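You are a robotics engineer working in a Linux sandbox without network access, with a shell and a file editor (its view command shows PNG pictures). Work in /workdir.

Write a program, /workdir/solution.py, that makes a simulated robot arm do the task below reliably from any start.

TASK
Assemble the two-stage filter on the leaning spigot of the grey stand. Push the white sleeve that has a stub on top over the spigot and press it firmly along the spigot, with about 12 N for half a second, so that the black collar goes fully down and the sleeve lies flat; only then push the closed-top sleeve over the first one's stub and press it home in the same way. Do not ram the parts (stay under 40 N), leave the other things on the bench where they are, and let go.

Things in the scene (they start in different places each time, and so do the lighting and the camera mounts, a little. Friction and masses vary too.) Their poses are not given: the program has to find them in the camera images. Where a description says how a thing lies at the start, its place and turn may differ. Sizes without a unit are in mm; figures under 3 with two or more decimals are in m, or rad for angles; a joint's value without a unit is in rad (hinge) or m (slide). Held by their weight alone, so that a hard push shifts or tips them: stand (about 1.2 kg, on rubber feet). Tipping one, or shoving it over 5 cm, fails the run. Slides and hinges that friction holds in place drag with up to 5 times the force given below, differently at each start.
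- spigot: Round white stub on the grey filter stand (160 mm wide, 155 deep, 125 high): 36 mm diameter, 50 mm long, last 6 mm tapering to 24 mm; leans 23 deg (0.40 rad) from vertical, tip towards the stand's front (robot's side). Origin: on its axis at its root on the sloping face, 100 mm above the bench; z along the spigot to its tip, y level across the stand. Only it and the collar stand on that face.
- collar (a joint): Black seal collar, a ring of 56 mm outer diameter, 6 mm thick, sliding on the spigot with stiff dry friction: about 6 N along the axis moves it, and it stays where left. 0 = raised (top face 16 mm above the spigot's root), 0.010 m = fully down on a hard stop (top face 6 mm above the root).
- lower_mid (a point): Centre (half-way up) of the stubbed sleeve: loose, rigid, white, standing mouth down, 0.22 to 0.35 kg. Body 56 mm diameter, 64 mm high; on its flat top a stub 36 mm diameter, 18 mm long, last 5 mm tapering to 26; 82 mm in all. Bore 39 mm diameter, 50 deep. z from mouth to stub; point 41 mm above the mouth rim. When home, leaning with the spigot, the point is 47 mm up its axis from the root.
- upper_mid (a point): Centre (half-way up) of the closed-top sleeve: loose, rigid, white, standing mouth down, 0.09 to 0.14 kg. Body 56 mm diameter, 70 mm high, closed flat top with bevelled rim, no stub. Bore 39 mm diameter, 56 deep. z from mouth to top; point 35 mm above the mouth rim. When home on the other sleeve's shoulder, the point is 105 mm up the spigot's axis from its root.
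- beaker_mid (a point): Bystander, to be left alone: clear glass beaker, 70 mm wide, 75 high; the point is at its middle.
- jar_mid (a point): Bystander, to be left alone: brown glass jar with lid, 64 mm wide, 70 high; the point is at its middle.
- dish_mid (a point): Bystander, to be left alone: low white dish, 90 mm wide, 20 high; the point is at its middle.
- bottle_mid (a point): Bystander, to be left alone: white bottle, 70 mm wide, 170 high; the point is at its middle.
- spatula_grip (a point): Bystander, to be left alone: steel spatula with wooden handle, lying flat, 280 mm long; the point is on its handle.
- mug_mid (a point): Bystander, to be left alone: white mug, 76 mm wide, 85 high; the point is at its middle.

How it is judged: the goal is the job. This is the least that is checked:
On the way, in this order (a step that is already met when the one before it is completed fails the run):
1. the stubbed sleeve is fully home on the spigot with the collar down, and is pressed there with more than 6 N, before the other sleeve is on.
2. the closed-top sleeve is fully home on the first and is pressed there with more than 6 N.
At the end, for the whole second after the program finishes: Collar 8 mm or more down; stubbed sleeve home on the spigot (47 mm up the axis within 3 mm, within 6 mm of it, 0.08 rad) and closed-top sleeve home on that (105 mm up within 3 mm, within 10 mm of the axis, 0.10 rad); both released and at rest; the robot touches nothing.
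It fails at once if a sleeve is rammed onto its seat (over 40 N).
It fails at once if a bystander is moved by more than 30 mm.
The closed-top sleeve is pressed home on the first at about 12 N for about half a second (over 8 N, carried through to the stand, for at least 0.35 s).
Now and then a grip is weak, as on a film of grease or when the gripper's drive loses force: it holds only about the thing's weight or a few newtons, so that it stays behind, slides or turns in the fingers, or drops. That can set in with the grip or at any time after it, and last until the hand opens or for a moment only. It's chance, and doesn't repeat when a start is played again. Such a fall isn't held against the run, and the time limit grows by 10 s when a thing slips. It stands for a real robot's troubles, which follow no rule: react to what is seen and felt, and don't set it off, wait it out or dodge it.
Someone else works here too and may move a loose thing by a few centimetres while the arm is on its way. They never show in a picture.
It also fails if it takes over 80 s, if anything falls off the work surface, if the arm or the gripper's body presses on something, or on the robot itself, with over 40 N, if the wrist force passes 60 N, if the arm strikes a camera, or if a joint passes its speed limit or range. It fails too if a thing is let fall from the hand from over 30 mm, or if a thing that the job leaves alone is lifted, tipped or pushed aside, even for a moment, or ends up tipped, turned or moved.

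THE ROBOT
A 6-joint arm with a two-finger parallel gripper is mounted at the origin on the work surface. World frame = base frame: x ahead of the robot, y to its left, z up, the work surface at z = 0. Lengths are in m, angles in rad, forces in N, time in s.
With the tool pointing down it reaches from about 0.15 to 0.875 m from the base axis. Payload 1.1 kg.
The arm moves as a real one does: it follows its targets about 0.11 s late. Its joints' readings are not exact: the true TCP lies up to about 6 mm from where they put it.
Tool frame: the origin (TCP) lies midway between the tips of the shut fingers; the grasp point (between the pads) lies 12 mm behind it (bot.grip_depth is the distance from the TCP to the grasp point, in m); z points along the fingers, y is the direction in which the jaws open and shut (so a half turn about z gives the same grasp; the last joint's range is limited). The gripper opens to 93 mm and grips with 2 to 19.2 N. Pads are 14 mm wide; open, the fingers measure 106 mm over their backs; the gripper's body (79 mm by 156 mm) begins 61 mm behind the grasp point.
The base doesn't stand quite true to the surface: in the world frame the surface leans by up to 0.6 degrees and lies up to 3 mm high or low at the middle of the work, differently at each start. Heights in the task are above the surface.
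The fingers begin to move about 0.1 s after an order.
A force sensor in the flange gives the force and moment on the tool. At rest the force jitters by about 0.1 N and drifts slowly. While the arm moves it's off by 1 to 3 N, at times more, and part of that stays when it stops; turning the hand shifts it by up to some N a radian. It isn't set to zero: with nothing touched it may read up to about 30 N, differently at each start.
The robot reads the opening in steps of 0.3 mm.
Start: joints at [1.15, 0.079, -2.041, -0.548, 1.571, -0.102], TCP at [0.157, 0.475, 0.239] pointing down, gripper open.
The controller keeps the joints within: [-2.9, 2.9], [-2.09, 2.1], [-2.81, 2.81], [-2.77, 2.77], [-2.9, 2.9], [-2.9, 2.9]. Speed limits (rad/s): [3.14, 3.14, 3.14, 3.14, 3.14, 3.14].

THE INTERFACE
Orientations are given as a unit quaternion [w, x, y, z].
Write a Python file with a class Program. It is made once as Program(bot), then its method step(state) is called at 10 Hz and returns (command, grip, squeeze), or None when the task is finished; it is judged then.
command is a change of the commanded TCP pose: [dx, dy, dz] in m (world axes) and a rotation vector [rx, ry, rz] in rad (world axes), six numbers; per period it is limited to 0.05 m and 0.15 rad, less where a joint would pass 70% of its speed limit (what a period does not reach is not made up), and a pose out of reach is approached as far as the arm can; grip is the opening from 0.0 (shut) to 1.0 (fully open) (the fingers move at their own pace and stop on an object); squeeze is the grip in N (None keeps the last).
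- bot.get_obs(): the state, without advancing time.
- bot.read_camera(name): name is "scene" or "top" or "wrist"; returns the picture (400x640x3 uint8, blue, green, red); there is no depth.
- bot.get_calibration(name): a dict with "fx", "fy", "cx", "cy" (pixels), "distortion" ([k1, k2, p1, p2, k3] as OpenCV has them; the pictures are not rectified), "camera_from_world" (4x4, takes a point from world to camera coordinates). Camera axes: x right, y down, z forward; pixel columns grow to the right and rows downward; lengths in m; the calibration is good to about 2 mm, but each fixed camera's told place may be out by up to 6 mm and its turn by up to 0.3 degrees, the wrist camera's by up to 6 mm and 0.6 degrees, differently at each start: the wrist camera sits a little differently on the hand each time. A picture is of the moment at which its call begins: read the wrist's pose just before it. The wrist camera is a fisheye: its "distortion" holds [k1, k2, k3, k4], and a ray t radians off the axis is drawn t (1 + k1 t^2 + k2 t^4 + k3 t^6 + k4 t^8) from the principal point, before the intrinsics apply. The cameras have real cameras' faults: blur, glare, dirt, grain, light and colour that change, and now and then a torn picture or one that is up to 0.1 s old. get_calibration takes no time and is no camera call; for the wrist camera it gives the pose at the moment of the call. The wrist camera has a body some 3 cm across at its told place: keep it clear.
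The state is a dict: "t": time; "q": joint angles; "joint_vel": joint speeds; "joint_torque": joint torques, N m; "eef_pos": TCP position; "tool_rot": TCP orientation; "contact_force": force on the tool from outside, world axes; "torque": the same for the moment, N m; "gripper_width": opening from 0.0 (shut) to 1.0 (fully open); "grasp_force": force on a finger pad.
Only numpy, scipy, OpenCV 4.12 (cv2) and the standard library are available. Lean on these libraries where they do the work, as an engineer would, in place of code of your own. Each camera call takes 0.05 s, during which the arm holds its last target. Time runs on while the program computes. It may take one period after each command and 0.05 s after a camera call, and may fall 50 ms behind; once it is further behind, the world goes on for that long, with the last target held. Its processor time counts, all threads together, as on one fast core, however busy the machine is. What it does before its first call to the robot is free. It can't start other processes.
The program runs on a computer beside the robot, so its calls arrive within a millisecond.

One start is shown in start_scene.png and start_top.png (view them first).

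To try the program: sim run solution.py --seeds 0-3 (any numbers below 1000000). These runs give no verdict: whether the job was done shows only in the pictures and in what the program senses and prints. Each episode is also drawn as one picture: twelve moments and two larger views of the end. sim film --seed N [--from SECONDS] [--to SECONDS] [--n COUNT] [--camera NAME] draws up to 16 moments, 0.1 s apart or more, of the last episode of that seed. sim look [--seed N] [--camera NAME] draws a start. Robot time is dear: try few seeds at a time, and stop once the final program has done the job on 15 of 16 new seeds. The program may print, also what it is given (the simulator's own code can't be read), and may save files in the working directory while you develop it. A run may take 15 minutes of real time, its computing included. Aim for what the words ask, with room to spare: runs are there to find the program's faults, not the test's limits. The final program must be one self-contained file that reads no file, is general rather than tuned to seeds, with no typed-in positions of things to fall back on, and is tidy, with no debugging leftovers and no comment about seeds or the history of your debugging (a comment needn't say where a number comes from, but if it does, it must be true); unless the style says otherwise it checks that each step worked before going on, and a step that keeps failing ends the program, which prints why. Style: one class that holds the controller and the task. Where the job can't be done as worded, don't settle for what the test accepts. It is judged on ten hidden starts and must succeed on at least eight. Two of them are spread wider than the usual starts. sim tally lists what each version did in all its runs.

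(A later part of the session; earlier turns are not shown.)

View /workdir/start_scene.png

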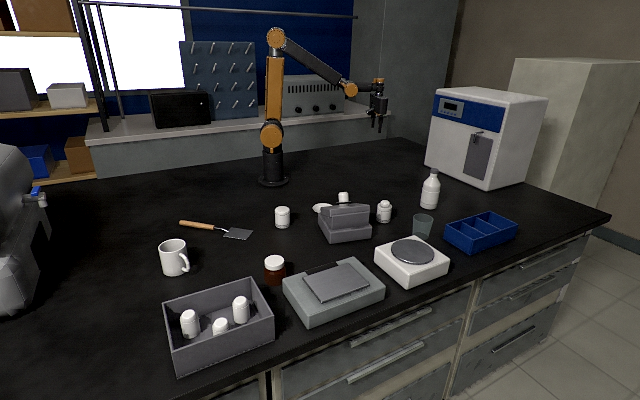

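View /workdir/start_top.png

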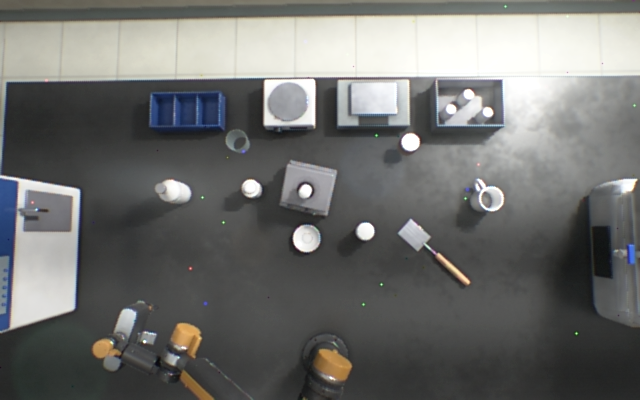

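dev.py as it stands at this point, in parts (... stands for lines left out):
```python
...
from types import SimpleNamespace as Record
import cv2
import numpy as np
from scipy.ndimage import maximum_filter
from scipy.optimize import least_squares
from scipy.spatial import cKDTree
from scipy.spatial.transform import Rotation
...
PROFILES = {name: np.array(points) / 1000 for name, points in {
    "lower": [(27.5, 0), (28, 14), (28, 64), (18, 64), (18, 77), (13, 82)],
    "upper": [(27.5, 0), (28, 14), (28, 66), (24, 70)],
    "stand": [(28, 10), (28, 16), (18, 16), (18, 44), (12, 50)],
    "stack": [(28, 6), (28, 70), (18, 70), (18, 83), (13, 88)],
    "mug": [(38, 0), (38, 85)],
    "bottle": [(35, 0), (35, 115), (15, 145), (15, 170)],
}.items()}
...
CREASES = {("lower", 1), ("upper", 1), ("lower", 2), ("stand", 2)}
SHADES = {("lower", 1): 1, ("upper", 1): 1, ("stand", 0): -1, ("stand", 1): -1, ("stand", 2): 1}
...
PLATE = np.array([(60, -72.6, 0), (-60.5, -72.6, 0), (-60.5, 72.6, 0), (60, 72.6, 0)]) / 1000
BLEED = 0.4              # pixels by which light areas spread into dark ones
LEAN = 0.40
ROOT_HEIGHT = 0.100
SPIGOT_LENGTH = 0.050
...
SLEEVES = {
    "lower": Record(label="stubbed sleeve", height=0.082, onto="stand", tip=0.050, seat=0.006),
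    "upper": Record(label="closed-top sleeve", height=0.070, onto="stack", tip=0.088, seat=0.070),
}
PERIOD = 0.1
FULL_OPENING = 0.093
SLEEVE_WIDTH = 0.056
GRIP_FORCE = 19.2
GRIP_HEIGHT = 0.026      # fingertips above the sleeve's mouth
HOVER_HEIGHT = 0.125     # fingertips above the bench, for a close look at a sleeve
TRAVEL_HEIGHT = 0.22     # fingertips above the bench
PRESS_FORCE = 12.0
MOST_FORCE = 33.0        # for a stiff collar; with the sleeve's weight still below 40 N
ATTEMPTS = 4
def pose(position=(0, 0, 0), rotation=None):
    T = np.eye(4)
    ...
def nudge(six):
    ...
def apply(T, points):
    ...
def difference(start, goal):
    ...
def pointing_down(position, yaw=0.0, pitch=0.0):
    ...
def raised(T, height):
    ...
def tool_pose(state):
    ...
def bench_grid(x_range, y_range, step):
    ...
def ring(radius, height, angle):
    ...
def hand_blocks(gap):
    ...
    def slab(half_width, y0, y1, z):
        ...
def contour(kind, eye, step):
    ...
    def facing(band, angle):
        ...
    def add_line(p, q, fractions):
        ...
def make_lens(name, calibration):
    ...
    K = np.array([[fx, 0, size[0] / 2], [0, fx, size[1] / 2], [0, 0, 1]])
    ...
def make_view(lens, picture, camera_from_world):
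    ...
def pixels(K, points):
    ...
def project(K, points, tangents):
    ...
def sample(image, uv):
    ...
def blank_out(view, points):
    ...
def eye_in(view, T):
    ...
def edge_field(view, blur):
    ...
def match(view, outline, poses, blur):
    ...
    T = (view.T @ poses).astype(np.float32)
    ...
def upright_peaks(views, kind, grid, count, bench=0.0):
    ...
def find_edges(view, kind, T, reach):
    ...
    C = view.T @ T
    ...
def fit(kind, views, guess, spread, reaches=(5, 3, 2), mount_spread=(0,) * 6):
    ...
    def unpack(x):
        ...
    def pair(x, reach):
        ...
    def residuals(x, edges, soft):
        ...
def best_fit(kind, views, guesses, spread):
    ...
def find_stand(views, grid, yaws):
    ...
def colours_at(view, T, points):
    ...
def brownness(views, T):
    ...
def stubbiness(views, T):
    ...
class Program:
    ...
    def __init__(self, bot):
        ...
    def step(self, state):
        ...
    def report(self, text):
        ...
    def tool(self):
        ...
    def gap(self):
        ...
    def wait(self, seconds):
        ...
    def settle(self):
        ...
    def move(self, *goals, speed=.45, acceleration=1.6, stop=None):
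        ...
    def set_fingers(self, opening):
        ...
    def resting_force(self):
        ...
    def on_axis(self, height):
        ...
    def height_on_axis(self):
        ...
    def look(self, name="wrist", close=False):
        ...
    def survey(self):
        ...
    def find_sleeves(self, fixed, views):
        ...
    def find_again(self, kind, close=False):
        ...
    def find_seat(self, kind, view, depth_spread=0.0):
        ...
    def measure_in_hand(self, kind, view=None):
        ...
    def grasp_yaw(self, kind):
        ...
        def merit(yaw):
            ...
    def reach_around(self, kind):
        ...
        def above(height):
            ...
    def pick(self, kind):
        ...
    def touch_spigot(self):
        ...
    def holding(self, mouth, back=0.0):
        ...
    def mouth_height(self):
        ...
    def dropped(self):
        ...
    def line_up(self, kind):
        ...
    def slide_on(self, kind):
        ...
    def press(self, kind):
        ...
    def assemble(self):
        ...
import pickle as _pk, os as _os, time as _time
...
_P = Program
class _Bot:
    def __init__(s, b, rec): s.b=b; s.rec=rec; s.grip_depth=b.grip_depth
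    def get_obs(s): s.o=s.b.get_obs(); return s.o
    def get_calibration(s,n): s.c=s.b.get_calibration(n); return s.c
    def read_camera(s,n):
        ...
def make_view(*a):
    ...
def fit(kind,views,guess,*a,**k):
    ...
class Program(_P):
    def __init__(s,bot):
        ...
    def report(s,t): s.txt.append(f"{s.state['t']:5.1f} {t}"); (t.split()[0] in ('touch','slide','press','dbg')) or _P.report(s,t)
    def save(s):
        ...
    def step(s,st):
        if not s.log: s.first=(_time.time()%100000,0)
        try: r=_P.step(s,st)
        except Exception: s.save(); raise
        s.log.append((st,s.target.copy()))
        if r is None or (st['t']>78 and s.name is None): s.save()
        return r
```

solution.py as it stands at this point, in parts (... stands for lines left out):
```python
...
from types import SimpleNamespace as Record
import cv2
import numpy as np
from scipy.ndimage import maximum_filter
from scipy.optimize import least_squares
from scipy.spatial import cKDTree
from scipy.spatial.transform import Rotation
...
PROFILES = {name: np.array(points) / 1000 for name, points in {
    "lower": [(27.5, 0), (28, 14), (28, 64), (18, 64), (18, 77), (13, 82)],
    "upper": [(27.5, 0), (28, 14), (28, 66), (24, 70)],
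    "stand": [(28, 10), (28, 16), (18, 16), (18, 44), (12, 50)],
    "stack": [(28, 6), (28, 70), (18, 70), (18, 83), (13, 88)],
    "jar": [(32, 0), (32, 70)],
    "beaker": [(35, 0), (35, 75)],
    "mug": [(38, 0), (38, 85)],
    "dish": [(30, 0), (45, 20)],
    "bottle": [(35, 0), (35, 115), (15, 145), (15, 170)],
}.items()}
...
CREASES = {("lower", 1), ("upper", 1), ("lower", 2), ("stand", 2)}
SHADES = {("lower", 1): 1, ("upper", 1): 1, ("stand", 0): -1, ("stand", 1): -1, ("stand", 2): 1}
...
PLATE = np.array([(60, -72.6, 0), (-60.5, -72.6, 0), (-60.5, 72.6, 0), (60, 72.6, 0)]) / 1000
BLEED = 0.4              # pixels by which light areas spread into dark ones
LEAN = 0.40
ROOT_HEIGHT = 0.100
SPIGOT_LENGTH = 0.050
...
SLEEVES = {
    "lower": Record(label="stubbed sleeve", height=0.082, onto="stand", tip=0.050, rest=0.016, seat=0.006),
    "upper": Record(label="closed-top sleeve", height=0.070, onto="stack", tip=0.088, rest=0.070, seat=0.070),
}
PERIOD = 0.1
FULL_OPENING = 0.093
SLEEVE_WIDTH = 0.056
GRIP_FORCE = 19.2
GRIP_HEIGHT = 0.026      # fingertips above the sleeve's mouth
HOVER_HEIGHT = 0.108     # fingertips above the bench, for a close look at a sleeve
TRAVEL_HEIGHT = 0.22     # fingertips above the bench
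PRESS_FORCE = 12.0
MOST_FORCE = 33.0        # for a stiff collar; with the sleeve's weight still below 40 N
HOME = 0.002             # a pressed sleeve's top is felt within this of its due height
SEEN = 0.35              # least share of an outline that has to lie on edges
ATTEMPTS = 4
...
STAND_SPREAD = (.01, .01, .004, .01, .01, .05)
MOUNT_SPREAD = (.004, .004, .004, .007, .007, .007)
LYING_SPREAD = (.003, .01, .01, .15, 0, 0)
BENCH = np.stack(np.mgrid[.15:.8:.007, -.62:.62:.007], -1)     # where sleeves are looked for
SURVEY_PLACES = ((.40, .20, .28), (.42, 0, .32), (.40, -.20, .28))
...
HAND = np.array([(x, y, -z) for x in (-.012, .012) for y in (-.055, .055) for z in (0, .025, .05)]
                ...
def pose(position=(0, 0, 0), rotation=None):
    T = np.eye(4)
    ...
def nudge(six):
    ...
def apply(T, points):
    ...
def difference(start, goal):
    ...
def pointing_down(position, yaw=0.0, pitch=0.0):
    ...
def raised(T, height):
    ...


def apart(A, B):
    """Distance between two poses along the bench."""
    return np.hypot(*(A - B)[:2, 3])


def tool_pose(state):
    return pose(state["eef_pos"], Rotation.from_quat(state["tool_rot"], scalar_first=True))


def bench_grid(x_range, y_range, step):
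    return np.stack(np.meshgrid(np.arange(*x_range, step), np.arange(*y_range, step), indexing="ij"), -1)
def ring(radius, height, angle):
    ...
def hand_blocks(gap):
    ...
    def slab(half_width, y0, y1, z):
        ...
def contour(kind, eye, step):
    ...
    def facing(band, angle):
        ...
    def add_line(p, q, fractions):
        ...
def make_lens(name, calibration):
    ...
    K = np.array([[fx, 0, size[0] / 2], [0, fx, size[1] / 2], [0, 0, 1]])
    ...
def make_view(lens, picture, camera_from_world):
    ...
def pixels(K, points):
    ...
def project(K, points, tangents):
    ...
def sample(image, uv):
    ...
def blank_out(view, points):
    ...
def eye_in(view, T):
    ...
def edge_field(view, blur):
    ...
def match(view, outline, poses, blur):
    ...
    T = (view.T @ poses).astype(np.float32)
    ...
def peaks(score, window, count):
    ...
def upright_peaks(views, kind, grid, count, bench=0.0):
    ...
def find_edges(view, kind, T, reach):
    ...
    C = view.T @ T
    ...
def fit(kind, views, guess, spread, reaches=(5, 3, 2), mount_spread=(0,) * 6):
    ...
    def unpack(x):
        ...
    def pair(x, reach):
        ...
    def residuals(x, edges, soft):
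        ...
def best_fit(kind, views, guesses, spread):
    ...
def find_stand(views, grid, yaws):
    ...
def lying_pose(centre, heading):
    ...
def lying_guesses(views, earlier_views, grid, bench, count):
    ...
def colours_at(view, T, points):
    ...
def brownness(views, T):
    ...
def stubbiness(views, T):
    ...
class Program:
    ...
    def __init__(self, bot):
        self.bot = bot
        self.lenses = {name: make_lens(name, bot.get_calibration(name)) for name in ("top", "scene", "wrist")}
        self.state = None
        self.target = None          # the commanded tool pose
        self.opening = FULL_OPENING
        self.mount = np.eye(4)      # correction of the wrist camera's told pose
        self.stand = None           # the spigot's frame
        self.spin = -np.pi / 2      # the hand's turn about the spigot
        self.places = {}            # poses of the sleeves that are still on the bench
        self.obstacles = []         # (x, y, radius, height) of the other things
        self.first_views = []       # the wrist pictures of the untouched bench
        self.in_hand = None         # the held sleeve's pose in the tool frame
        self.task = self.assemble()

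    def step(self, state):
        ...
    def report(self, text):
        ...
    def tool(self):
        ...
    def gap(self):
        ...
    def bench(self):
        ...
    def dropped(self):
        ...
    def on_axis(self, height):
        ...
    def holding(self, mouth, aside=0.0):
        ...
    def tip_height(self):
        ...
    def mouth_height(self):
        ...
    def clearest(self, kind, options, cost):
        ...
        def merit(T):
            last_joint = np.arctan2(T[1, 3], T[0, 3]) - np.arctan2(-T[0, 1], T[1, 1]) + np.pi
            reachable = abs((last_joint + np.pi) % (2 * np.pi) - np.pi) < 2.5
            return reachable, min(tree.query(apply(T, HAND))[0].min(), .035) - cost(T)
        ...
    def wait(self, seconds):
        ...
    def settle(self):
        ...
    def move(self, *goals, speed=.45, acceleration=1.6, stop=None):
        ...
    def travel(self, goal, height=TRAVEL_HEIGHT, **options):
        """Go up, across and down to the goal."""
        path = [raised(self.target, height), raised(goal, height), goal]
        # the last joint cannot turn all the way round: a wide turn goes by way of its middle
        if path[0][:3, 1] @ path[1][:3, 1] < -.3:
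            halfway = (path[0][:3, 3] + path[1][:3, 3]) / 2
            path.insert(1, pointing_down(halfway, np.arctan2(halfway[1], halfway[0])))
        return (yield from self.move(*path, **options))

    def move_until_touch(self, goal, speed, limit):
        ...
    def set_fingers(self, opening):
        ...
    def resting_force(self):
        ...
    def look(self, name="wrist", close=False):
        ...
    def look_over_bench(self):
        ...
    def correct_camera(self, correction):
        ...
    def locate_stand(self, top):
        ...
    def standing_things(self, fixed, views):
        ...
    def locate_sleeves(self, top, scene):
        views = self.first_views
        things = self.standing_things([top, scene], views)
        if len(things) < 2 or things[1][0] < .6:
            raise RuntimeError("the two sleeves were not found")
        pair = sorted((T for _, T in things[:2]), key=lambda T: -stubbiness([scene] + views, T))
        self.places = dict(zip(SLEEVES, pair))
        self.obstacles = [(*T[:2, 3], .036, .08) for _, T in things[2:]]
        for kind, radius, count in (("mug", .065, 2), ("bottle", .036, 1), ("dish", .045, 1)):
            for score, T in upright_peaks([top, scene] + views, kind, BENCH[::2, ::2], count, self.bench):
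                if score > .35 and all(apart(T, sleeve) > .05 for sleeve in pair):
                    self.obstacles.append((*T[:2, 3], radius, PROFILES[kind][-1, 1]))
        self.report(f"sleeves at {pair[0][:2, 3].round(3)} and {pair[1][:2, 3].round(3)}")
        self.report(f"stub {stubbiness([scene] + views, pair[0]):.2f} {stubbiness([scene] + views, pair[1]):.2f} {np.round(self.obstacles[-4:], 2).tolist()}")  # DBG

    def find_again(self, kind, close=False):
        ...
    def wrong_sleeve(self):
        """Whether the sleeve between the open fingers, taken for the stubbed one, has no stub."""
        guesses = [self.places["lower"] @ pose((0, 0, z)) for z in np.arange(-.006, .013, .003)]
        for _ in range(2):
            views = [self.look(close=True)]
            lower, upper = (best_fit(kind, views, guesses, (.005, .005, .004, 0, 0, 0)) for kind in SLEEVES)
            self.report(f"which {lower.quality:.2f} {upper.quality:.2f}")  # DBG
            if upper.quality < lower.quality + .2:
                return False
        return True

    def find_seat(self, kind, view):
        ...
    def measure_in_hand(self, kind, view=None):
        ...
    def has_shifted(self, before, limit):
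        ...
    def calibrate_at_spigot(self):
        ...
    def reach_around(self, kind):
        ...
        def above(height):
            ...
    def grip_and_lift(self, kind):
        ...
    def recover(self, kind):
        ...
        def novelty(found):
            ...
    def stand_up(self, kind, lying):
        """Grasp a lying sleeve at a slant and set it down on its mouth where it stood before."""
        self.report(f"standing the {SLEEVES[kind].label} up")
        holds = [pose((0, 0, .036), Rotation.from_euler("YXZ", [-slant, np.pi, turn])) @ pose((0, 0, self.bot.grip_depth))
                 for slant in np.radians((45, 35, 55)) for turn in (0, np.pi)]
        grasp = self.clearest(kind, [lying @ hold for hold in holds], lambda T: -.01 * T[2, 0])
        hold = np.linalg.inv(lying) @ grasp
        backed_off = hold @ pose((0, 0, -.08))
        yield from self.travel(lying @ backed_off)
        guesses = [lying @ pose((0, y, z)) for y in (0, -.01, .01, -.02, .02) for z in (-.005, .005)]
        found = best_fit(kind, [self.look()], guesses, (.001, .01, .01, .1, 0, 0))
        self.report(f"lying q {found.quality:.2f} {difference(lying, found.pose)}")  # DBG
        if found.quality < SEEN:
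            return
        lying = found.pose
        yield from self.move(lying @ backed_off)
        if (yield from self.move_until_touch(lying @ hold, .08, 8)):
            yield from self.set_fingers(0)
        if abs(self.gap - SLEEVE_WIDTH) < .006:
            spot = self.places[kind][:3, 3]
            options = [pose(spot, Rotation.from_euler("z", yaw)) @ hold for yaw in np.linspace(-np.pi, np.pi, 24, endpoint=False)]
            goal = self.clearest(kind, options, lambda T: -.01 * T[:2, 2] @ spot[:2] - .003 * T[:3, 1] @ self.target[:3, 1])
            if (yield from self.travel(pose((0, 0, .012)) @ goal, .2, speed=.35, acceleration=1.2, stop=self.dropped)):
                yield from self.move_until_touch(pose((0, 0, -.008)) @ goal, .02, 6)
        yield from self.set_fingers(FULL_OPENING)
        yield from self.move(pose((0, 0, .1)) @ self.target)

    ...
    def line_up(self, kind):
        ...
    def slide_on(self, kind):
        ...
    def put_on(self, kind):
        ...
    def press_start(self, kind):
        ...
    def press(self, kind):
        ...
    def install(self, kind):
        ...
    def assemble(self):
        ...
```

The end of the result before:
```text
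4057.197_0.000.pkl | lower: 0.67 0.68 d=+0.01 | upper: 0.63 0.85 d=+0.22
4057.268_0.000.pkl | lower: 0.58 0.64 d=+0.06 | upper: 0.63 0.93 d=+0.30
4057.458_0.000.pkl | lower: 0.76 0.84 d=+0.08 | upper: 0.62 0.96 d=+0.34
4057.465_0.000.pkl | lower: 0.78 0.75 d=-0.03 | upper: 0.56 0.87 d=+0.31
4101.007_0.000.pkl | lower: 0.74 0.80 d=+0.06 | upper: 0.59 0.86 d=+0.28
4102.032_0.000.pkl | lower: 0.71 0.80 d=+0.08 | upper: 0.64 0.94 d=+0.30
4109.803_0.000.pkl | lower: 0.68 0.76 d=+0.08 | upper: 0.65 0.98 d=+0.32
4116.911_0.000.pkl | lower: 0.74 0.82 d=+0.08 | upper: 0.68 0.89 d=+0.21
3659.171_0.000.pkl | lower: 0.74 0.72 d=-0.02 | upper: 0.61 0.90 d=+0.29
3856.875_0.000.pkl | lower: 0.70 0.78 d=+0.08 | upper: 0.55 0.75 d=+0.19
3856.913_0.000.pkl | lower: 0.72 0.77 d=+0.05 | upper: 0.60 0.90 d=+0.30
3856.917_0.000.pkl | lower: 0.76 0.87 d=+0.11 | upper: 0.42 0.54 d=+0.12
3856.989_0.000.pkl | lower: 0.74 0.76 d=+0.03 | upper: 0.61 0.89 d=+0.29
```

```bash
cd /workdir; python3 - <<'E'
s=open('solution.py').read()
def rep(a,b):
    global s
    assert s.count(a)>=1,a
    s=s.replace(a,b)
rep('''def tool_pose(''','''def last_joint(T):
    """Roughly the angle of the arm's last joint at this tool pose."""
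    angle = np.arctan2(T[1, 3], T[0, 3]) - np.arctan2(T[0, 1], -T[1, 1])
    return (angle + np.pi) % (2 * np.pi) - np.pi


def tool_pose(''')
rep('''            last_joint = np.arctan2(T[1, 3], T[0, 3]) - np.arctan2(-T[0, 1], T[1, 1]) + np.pi
            reachable = abs((last_joint + np.pi) % (2 * np.pi) - np.pi) < 2.5
            return reachable, min(''','''            return abs(last_joint(T)) < 2.5, min(''')
rep('''        if path[0][:3, 1] @ path[1][:3, 1] < -.3:
            halfway = (path[0][:3, 3] + path[1][:3, 3]) / 2
            path.insert(1, pointing_down(halfway, np.arctan2(halfway[1], halfway[0])))''','''        joints = last_joint(path[0]), last_joint(goal)
        if abs(joints[0] - joints[1]) > 2.2:
            halfway = (path[0][:3, 3] + path[1][:3, 3]) / 2
            path.insert(1, pointing_down(halfway, np.arctan2(halfway[1], halfway[0]) - np.mean(joints)))''')
rep("@ goal, .2, speed=.35","@ goal, .25, speed=.35")
rep('''        pair = sorted((T for _, T in things[:2]), key=lambda T: -stubbiness([scene] + views, T))
        self.places = dict(zip(SLEEVES, pair))
''','''        pair = [T for _, T in things[:2]]
        lead = stubbiness([scene] + views, pair[0]) - stubbiness([scene] + views, pair[1])
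        self.places = dict(zip(SLEEVES, pair if lead > 0 else pair[::-1]))
        self.certainty = abs(lead)
''')
rep('''        self.report(f"sleeves at {pair[0][:2, 3].round(3)} and {pair[1][:2, 3].round(3)}")
''','''        for kind, T in self.places.items():
            self.report(f"{SLEEVES[kind].label} at {T[:2, 3].round(3)}")
''')
rep('''f"stub {stubbiness([scene] + views, pair[0]):.2f} {stubbiness([scene] + views, pair[1]):.2f} ''','''f"stub {lead:.2f} ''')
rep("lower.quality + .2:","lower.quality + .15 + .3 * self.certainty:")
rep("        self.obstacles = []  ","        self.certainty = 0.0        # how clearly the survey told the two sleeves apart\n        self.obstacles = []  ")
open('solution.py','w').write(s)
h=open('hook.txt').read()
h=h.replace("        s.log.append((st","""        if r is not None and FAULT: r=FAULT(s,st,r)
        s.log.append((st""")
h=h.replace("'dbg'","'dbg','in','again','seat'").replace("s.first=(_time.time()%100000,0)","s.first=(_time.time()%100000,0); s.mem={}")
h+="FAULT=None\n"
open('hook.txt','w').write(h)
E
cat > dev.sh <<'E'
cat solution.py hook.txt $2 > dev.py; sim run dev.py --seeds $1 | cut -c1-230
E
mv d/r_* old/; sh dev.sh 17,22,23,24
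```

```text
seed 17: ran (47.45 s, 2.6 s of it while the program computed)
  peaks (forces smoothed over 0.04 s; joint_speed as a share of its limit): {'wrist_N': 15.14, 'joint_speed': 0.55}
  printed:
      4.0 s  stand at [ 0.536 -0.107]
      4.0 s  q 0.80 [ 0.536  -0.1069  0.1015] [-0.0005  0.0005 -0.0014]
      6.6 s  mount q 0.74 [-0.0024 -0.0016 -0.0014] [0.0045 0.0027 0.0059]
      9.8 s  felt -5.9 11.8
     10.4 s  [(1.46, [0.37, 0.21]), (1.15, [0.51, -0.26]), (0.43, [0.58, 0.48]), (0.22, [0.68, -0.29]), (0.21, [0.57, -0.47]), (0.21, [0.69, 0.31]), (0.01, [0.62, -0.55])]
     10.4 s  stubbed sleeve at [0.369 0.214]
     10.4 s  closed-top sleeve at [ 0.51  -0.257]
     10.4 s  stub 0.11 [[0.57, 0.5, 0.06, 0.08], [0.61, -0.54, 0.06, 0.08], [0.57, 0.5, 0.04, 0.17], [0.39, 0.02, 0.04, 0.02]]
     15.1 s  which 0.74 0.90
     23.8 s  mouth 12.3 [0.338  0.0438 2.3191]
     30.5 s  pressed the stubbed sleeve with 15 N, -0.1 mm from home
     41.4 s  mouth 65.9 [-2.2336  0.8603  6.5137]
     45.5 s  pressed the closed-top sleeve with 14 N, -0.2 mm from home
     46.1 s  the filter is assembled
    d/r_24399.626_0.000
seed 22: ran (47.98 s, 2.62 s of it while the program computed)
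  peaks (forces smoothed over 0.04 s; joint_speed as a share of its limit): {'wrist_N': 16.89, 'joint_speed': 0.62}
  printed:
      4.0 s  stand at [0.475 0.011]
      4.0 s  q 0.81 [0.4745 0.0112 0.0974] [ 0.0004 -0.0003  0.0017]
      6.5 s  mount q 0.76 [0.0004 0.0018 0.0019] [ 0.0004 -0.0018 -0.005 ]
      9.4 s  felt -3.0 13.7
     10.0 s  [(1.4, [0.49, 0.34]), (1.36, [0.53, -0.25]), (0.22, [0.6, 0.48]), (0.2, [0.68, -0.3]), (0.22, [0.66, 0.34]), (0.3, [0.34, -0.03]), (0.23, [0.53, -0.53])]
     10.0 s  stubbed sleeve at [ 0.526 -0.255]
     10.0 s  closed-top sleeve at [0.485 0.341]
     10.0 s  stub -0.30 [[0.54, -0.54, 0.06, 0.08], [0.6, 0.5, 0.06, 0.08], [0.6, 0.49, 0.04, 0.17], [0.32, -0.03, 0.04, 0.02]]
     15.0 s  which 0.77 0.85
     23.5 s  mouth 10.4 [-0.2501  0.9996  1.1144]
     29.9 s  pressed the stubbed sleeve with 16 N, -0.2 mm from home
     41.8 s  mouth 65.3 [-1.2696 -0.51    7.4635]
     46.1 s  pressed the closed-top sleeve with 14 N, -0.3 mm from home
     46.7 s  the filter is assembled
    d/r_24400.393_0.000
seed 23: ran (49.42 s, 2.92 s of it while the program computed)
  peaks (forces smoothed over 0.04 s; joint_speed as a share of its limit): {'wrist_N': 16.82, 'joint_speed': 0.56}; upsets: ['lower_stage was moved 27 mm at 7.4 s']
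  printed:
      4.0 s  stand at [0.526 0.008]
      4.0 s  q 0.87 [0.5256 0.0083 0.1029] [ 0.0001  0.0009 -0.0025]
      6.7 s  mount q 0.83 [ 0.0012  0.0031 -0.0005] [-0.0003 -0.0031  0.0037]
      9.9 s  felt -6.7 13.1
     10.5 s  [(1.47, [0.47, 0.41]), (1.14, [0.55, -0.2]), (-0.03, [0.66, -0.27]), (0.22, [0.49, 0.5]), (0.2, [0.6, -0.48]), (0.25, [0.71, 0.26]), (0.33, [0.58, -0.43])]
     10.5 s  stubbed sleeve at [ 0.551 -0.2  ]
     10.5 s  closed-top sleeve at [0.467 0.408]
     10.5 s  stub -0.19 [[0.49, 0.51, 0.06, 0.08], [0.6, -0.48, 0.06, 0.08], [0.49, 0.51, 0.04, 0.17], [0.36, 0.04, 0.04, 0.02]]
     15.9 s  which 0.67 0.88
     15.9 s  which 0.68 0.88
     24.4 s  mouth 11.7 [-0.3787  0.7367 -1.7075]
     31.1 s  pressed the stubbed sleeve with 14 N, -0.1 mm from home
     43.3 s  mouth 65.7 [-4.1312 -0.8792 10.7399]
     47.5 s  pressed the closed-top sleeve with 14 N, -0.2 mm from home
     48.1 s  the filter is assembled
    d/r_24400.601_0.000
seed 24: ran (47.95 s, 2.85 s of it while the program computed)
  peaks (forces smoothed over 0.04 s; joint_speed as a share of its limit): {'wrist_N': 15.79, 'joint_speed': 0.63}; upsets: ['lower_stage was moved 35 mm at 5.2 s']
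  printed:
      4.0 s  stand at [0.499 0.04 ]
      4.0 s  q 0.77 [0.4994 0.0403 0.0998] [ 0.0006  0.0001 -0.    ]
      6.7 s  mount q 0.79 [-0.0048 -0.0019 -0.0012] [ 0.0084 -0.0063 -0.0042]
      9.5 s  felt -2.3 13.2
     10.1 s  [(1.59, [0.44, 0.23]), (1.31, [0.43, -0.14]), (0.01, [0.57, 0.53]), (0.01, [0.66, -0.28]), (0.34, [0.69, 0.32]), (0.21, [0.57, -0.44]), (0.3, [0.56, -0.39])]
     10.1 s  stubbed sleeve at [ 0.43 -0.14]
     10.1 s  closed-top sleeve at [0.437 0.226]
     10.1 s  stub -0.13 [[0.57, 0.56, 0.06, 0.08], [0.57, -0.47, 0.06, 0.08], [0.56, 0.54, 0.04, 0.17], [0.35, -0.0, 0.04, 0.02]]
     15.4 s  which 0.65 0.73
     23.8 s  mouth 11.3 [-2.1099  2.2757  9.3116]
     30.7 s  pressed the stubbed sleeve with 14 N, -0.4 mm from home
     41.7 s  mouth 65.9 [-0.5252 -0.9768 -0.6823]
     46.0 s  pressed the closed-top sleeve with 15 N, -0.5 mm from home
     46.6 s  the filter is assembled
    d/r_24400.411_0.000
seed 17 drawn, picture: /workdir/pics/film_24_17.png
seed 22 drawn, picture: /workdir/pics/film_24_22.png
seed 23 drawn, picture: /workdir/pics/film_24_23.png
seed 24 drawn, picture: /workdir/pics/film_24_24.png
4 run
```

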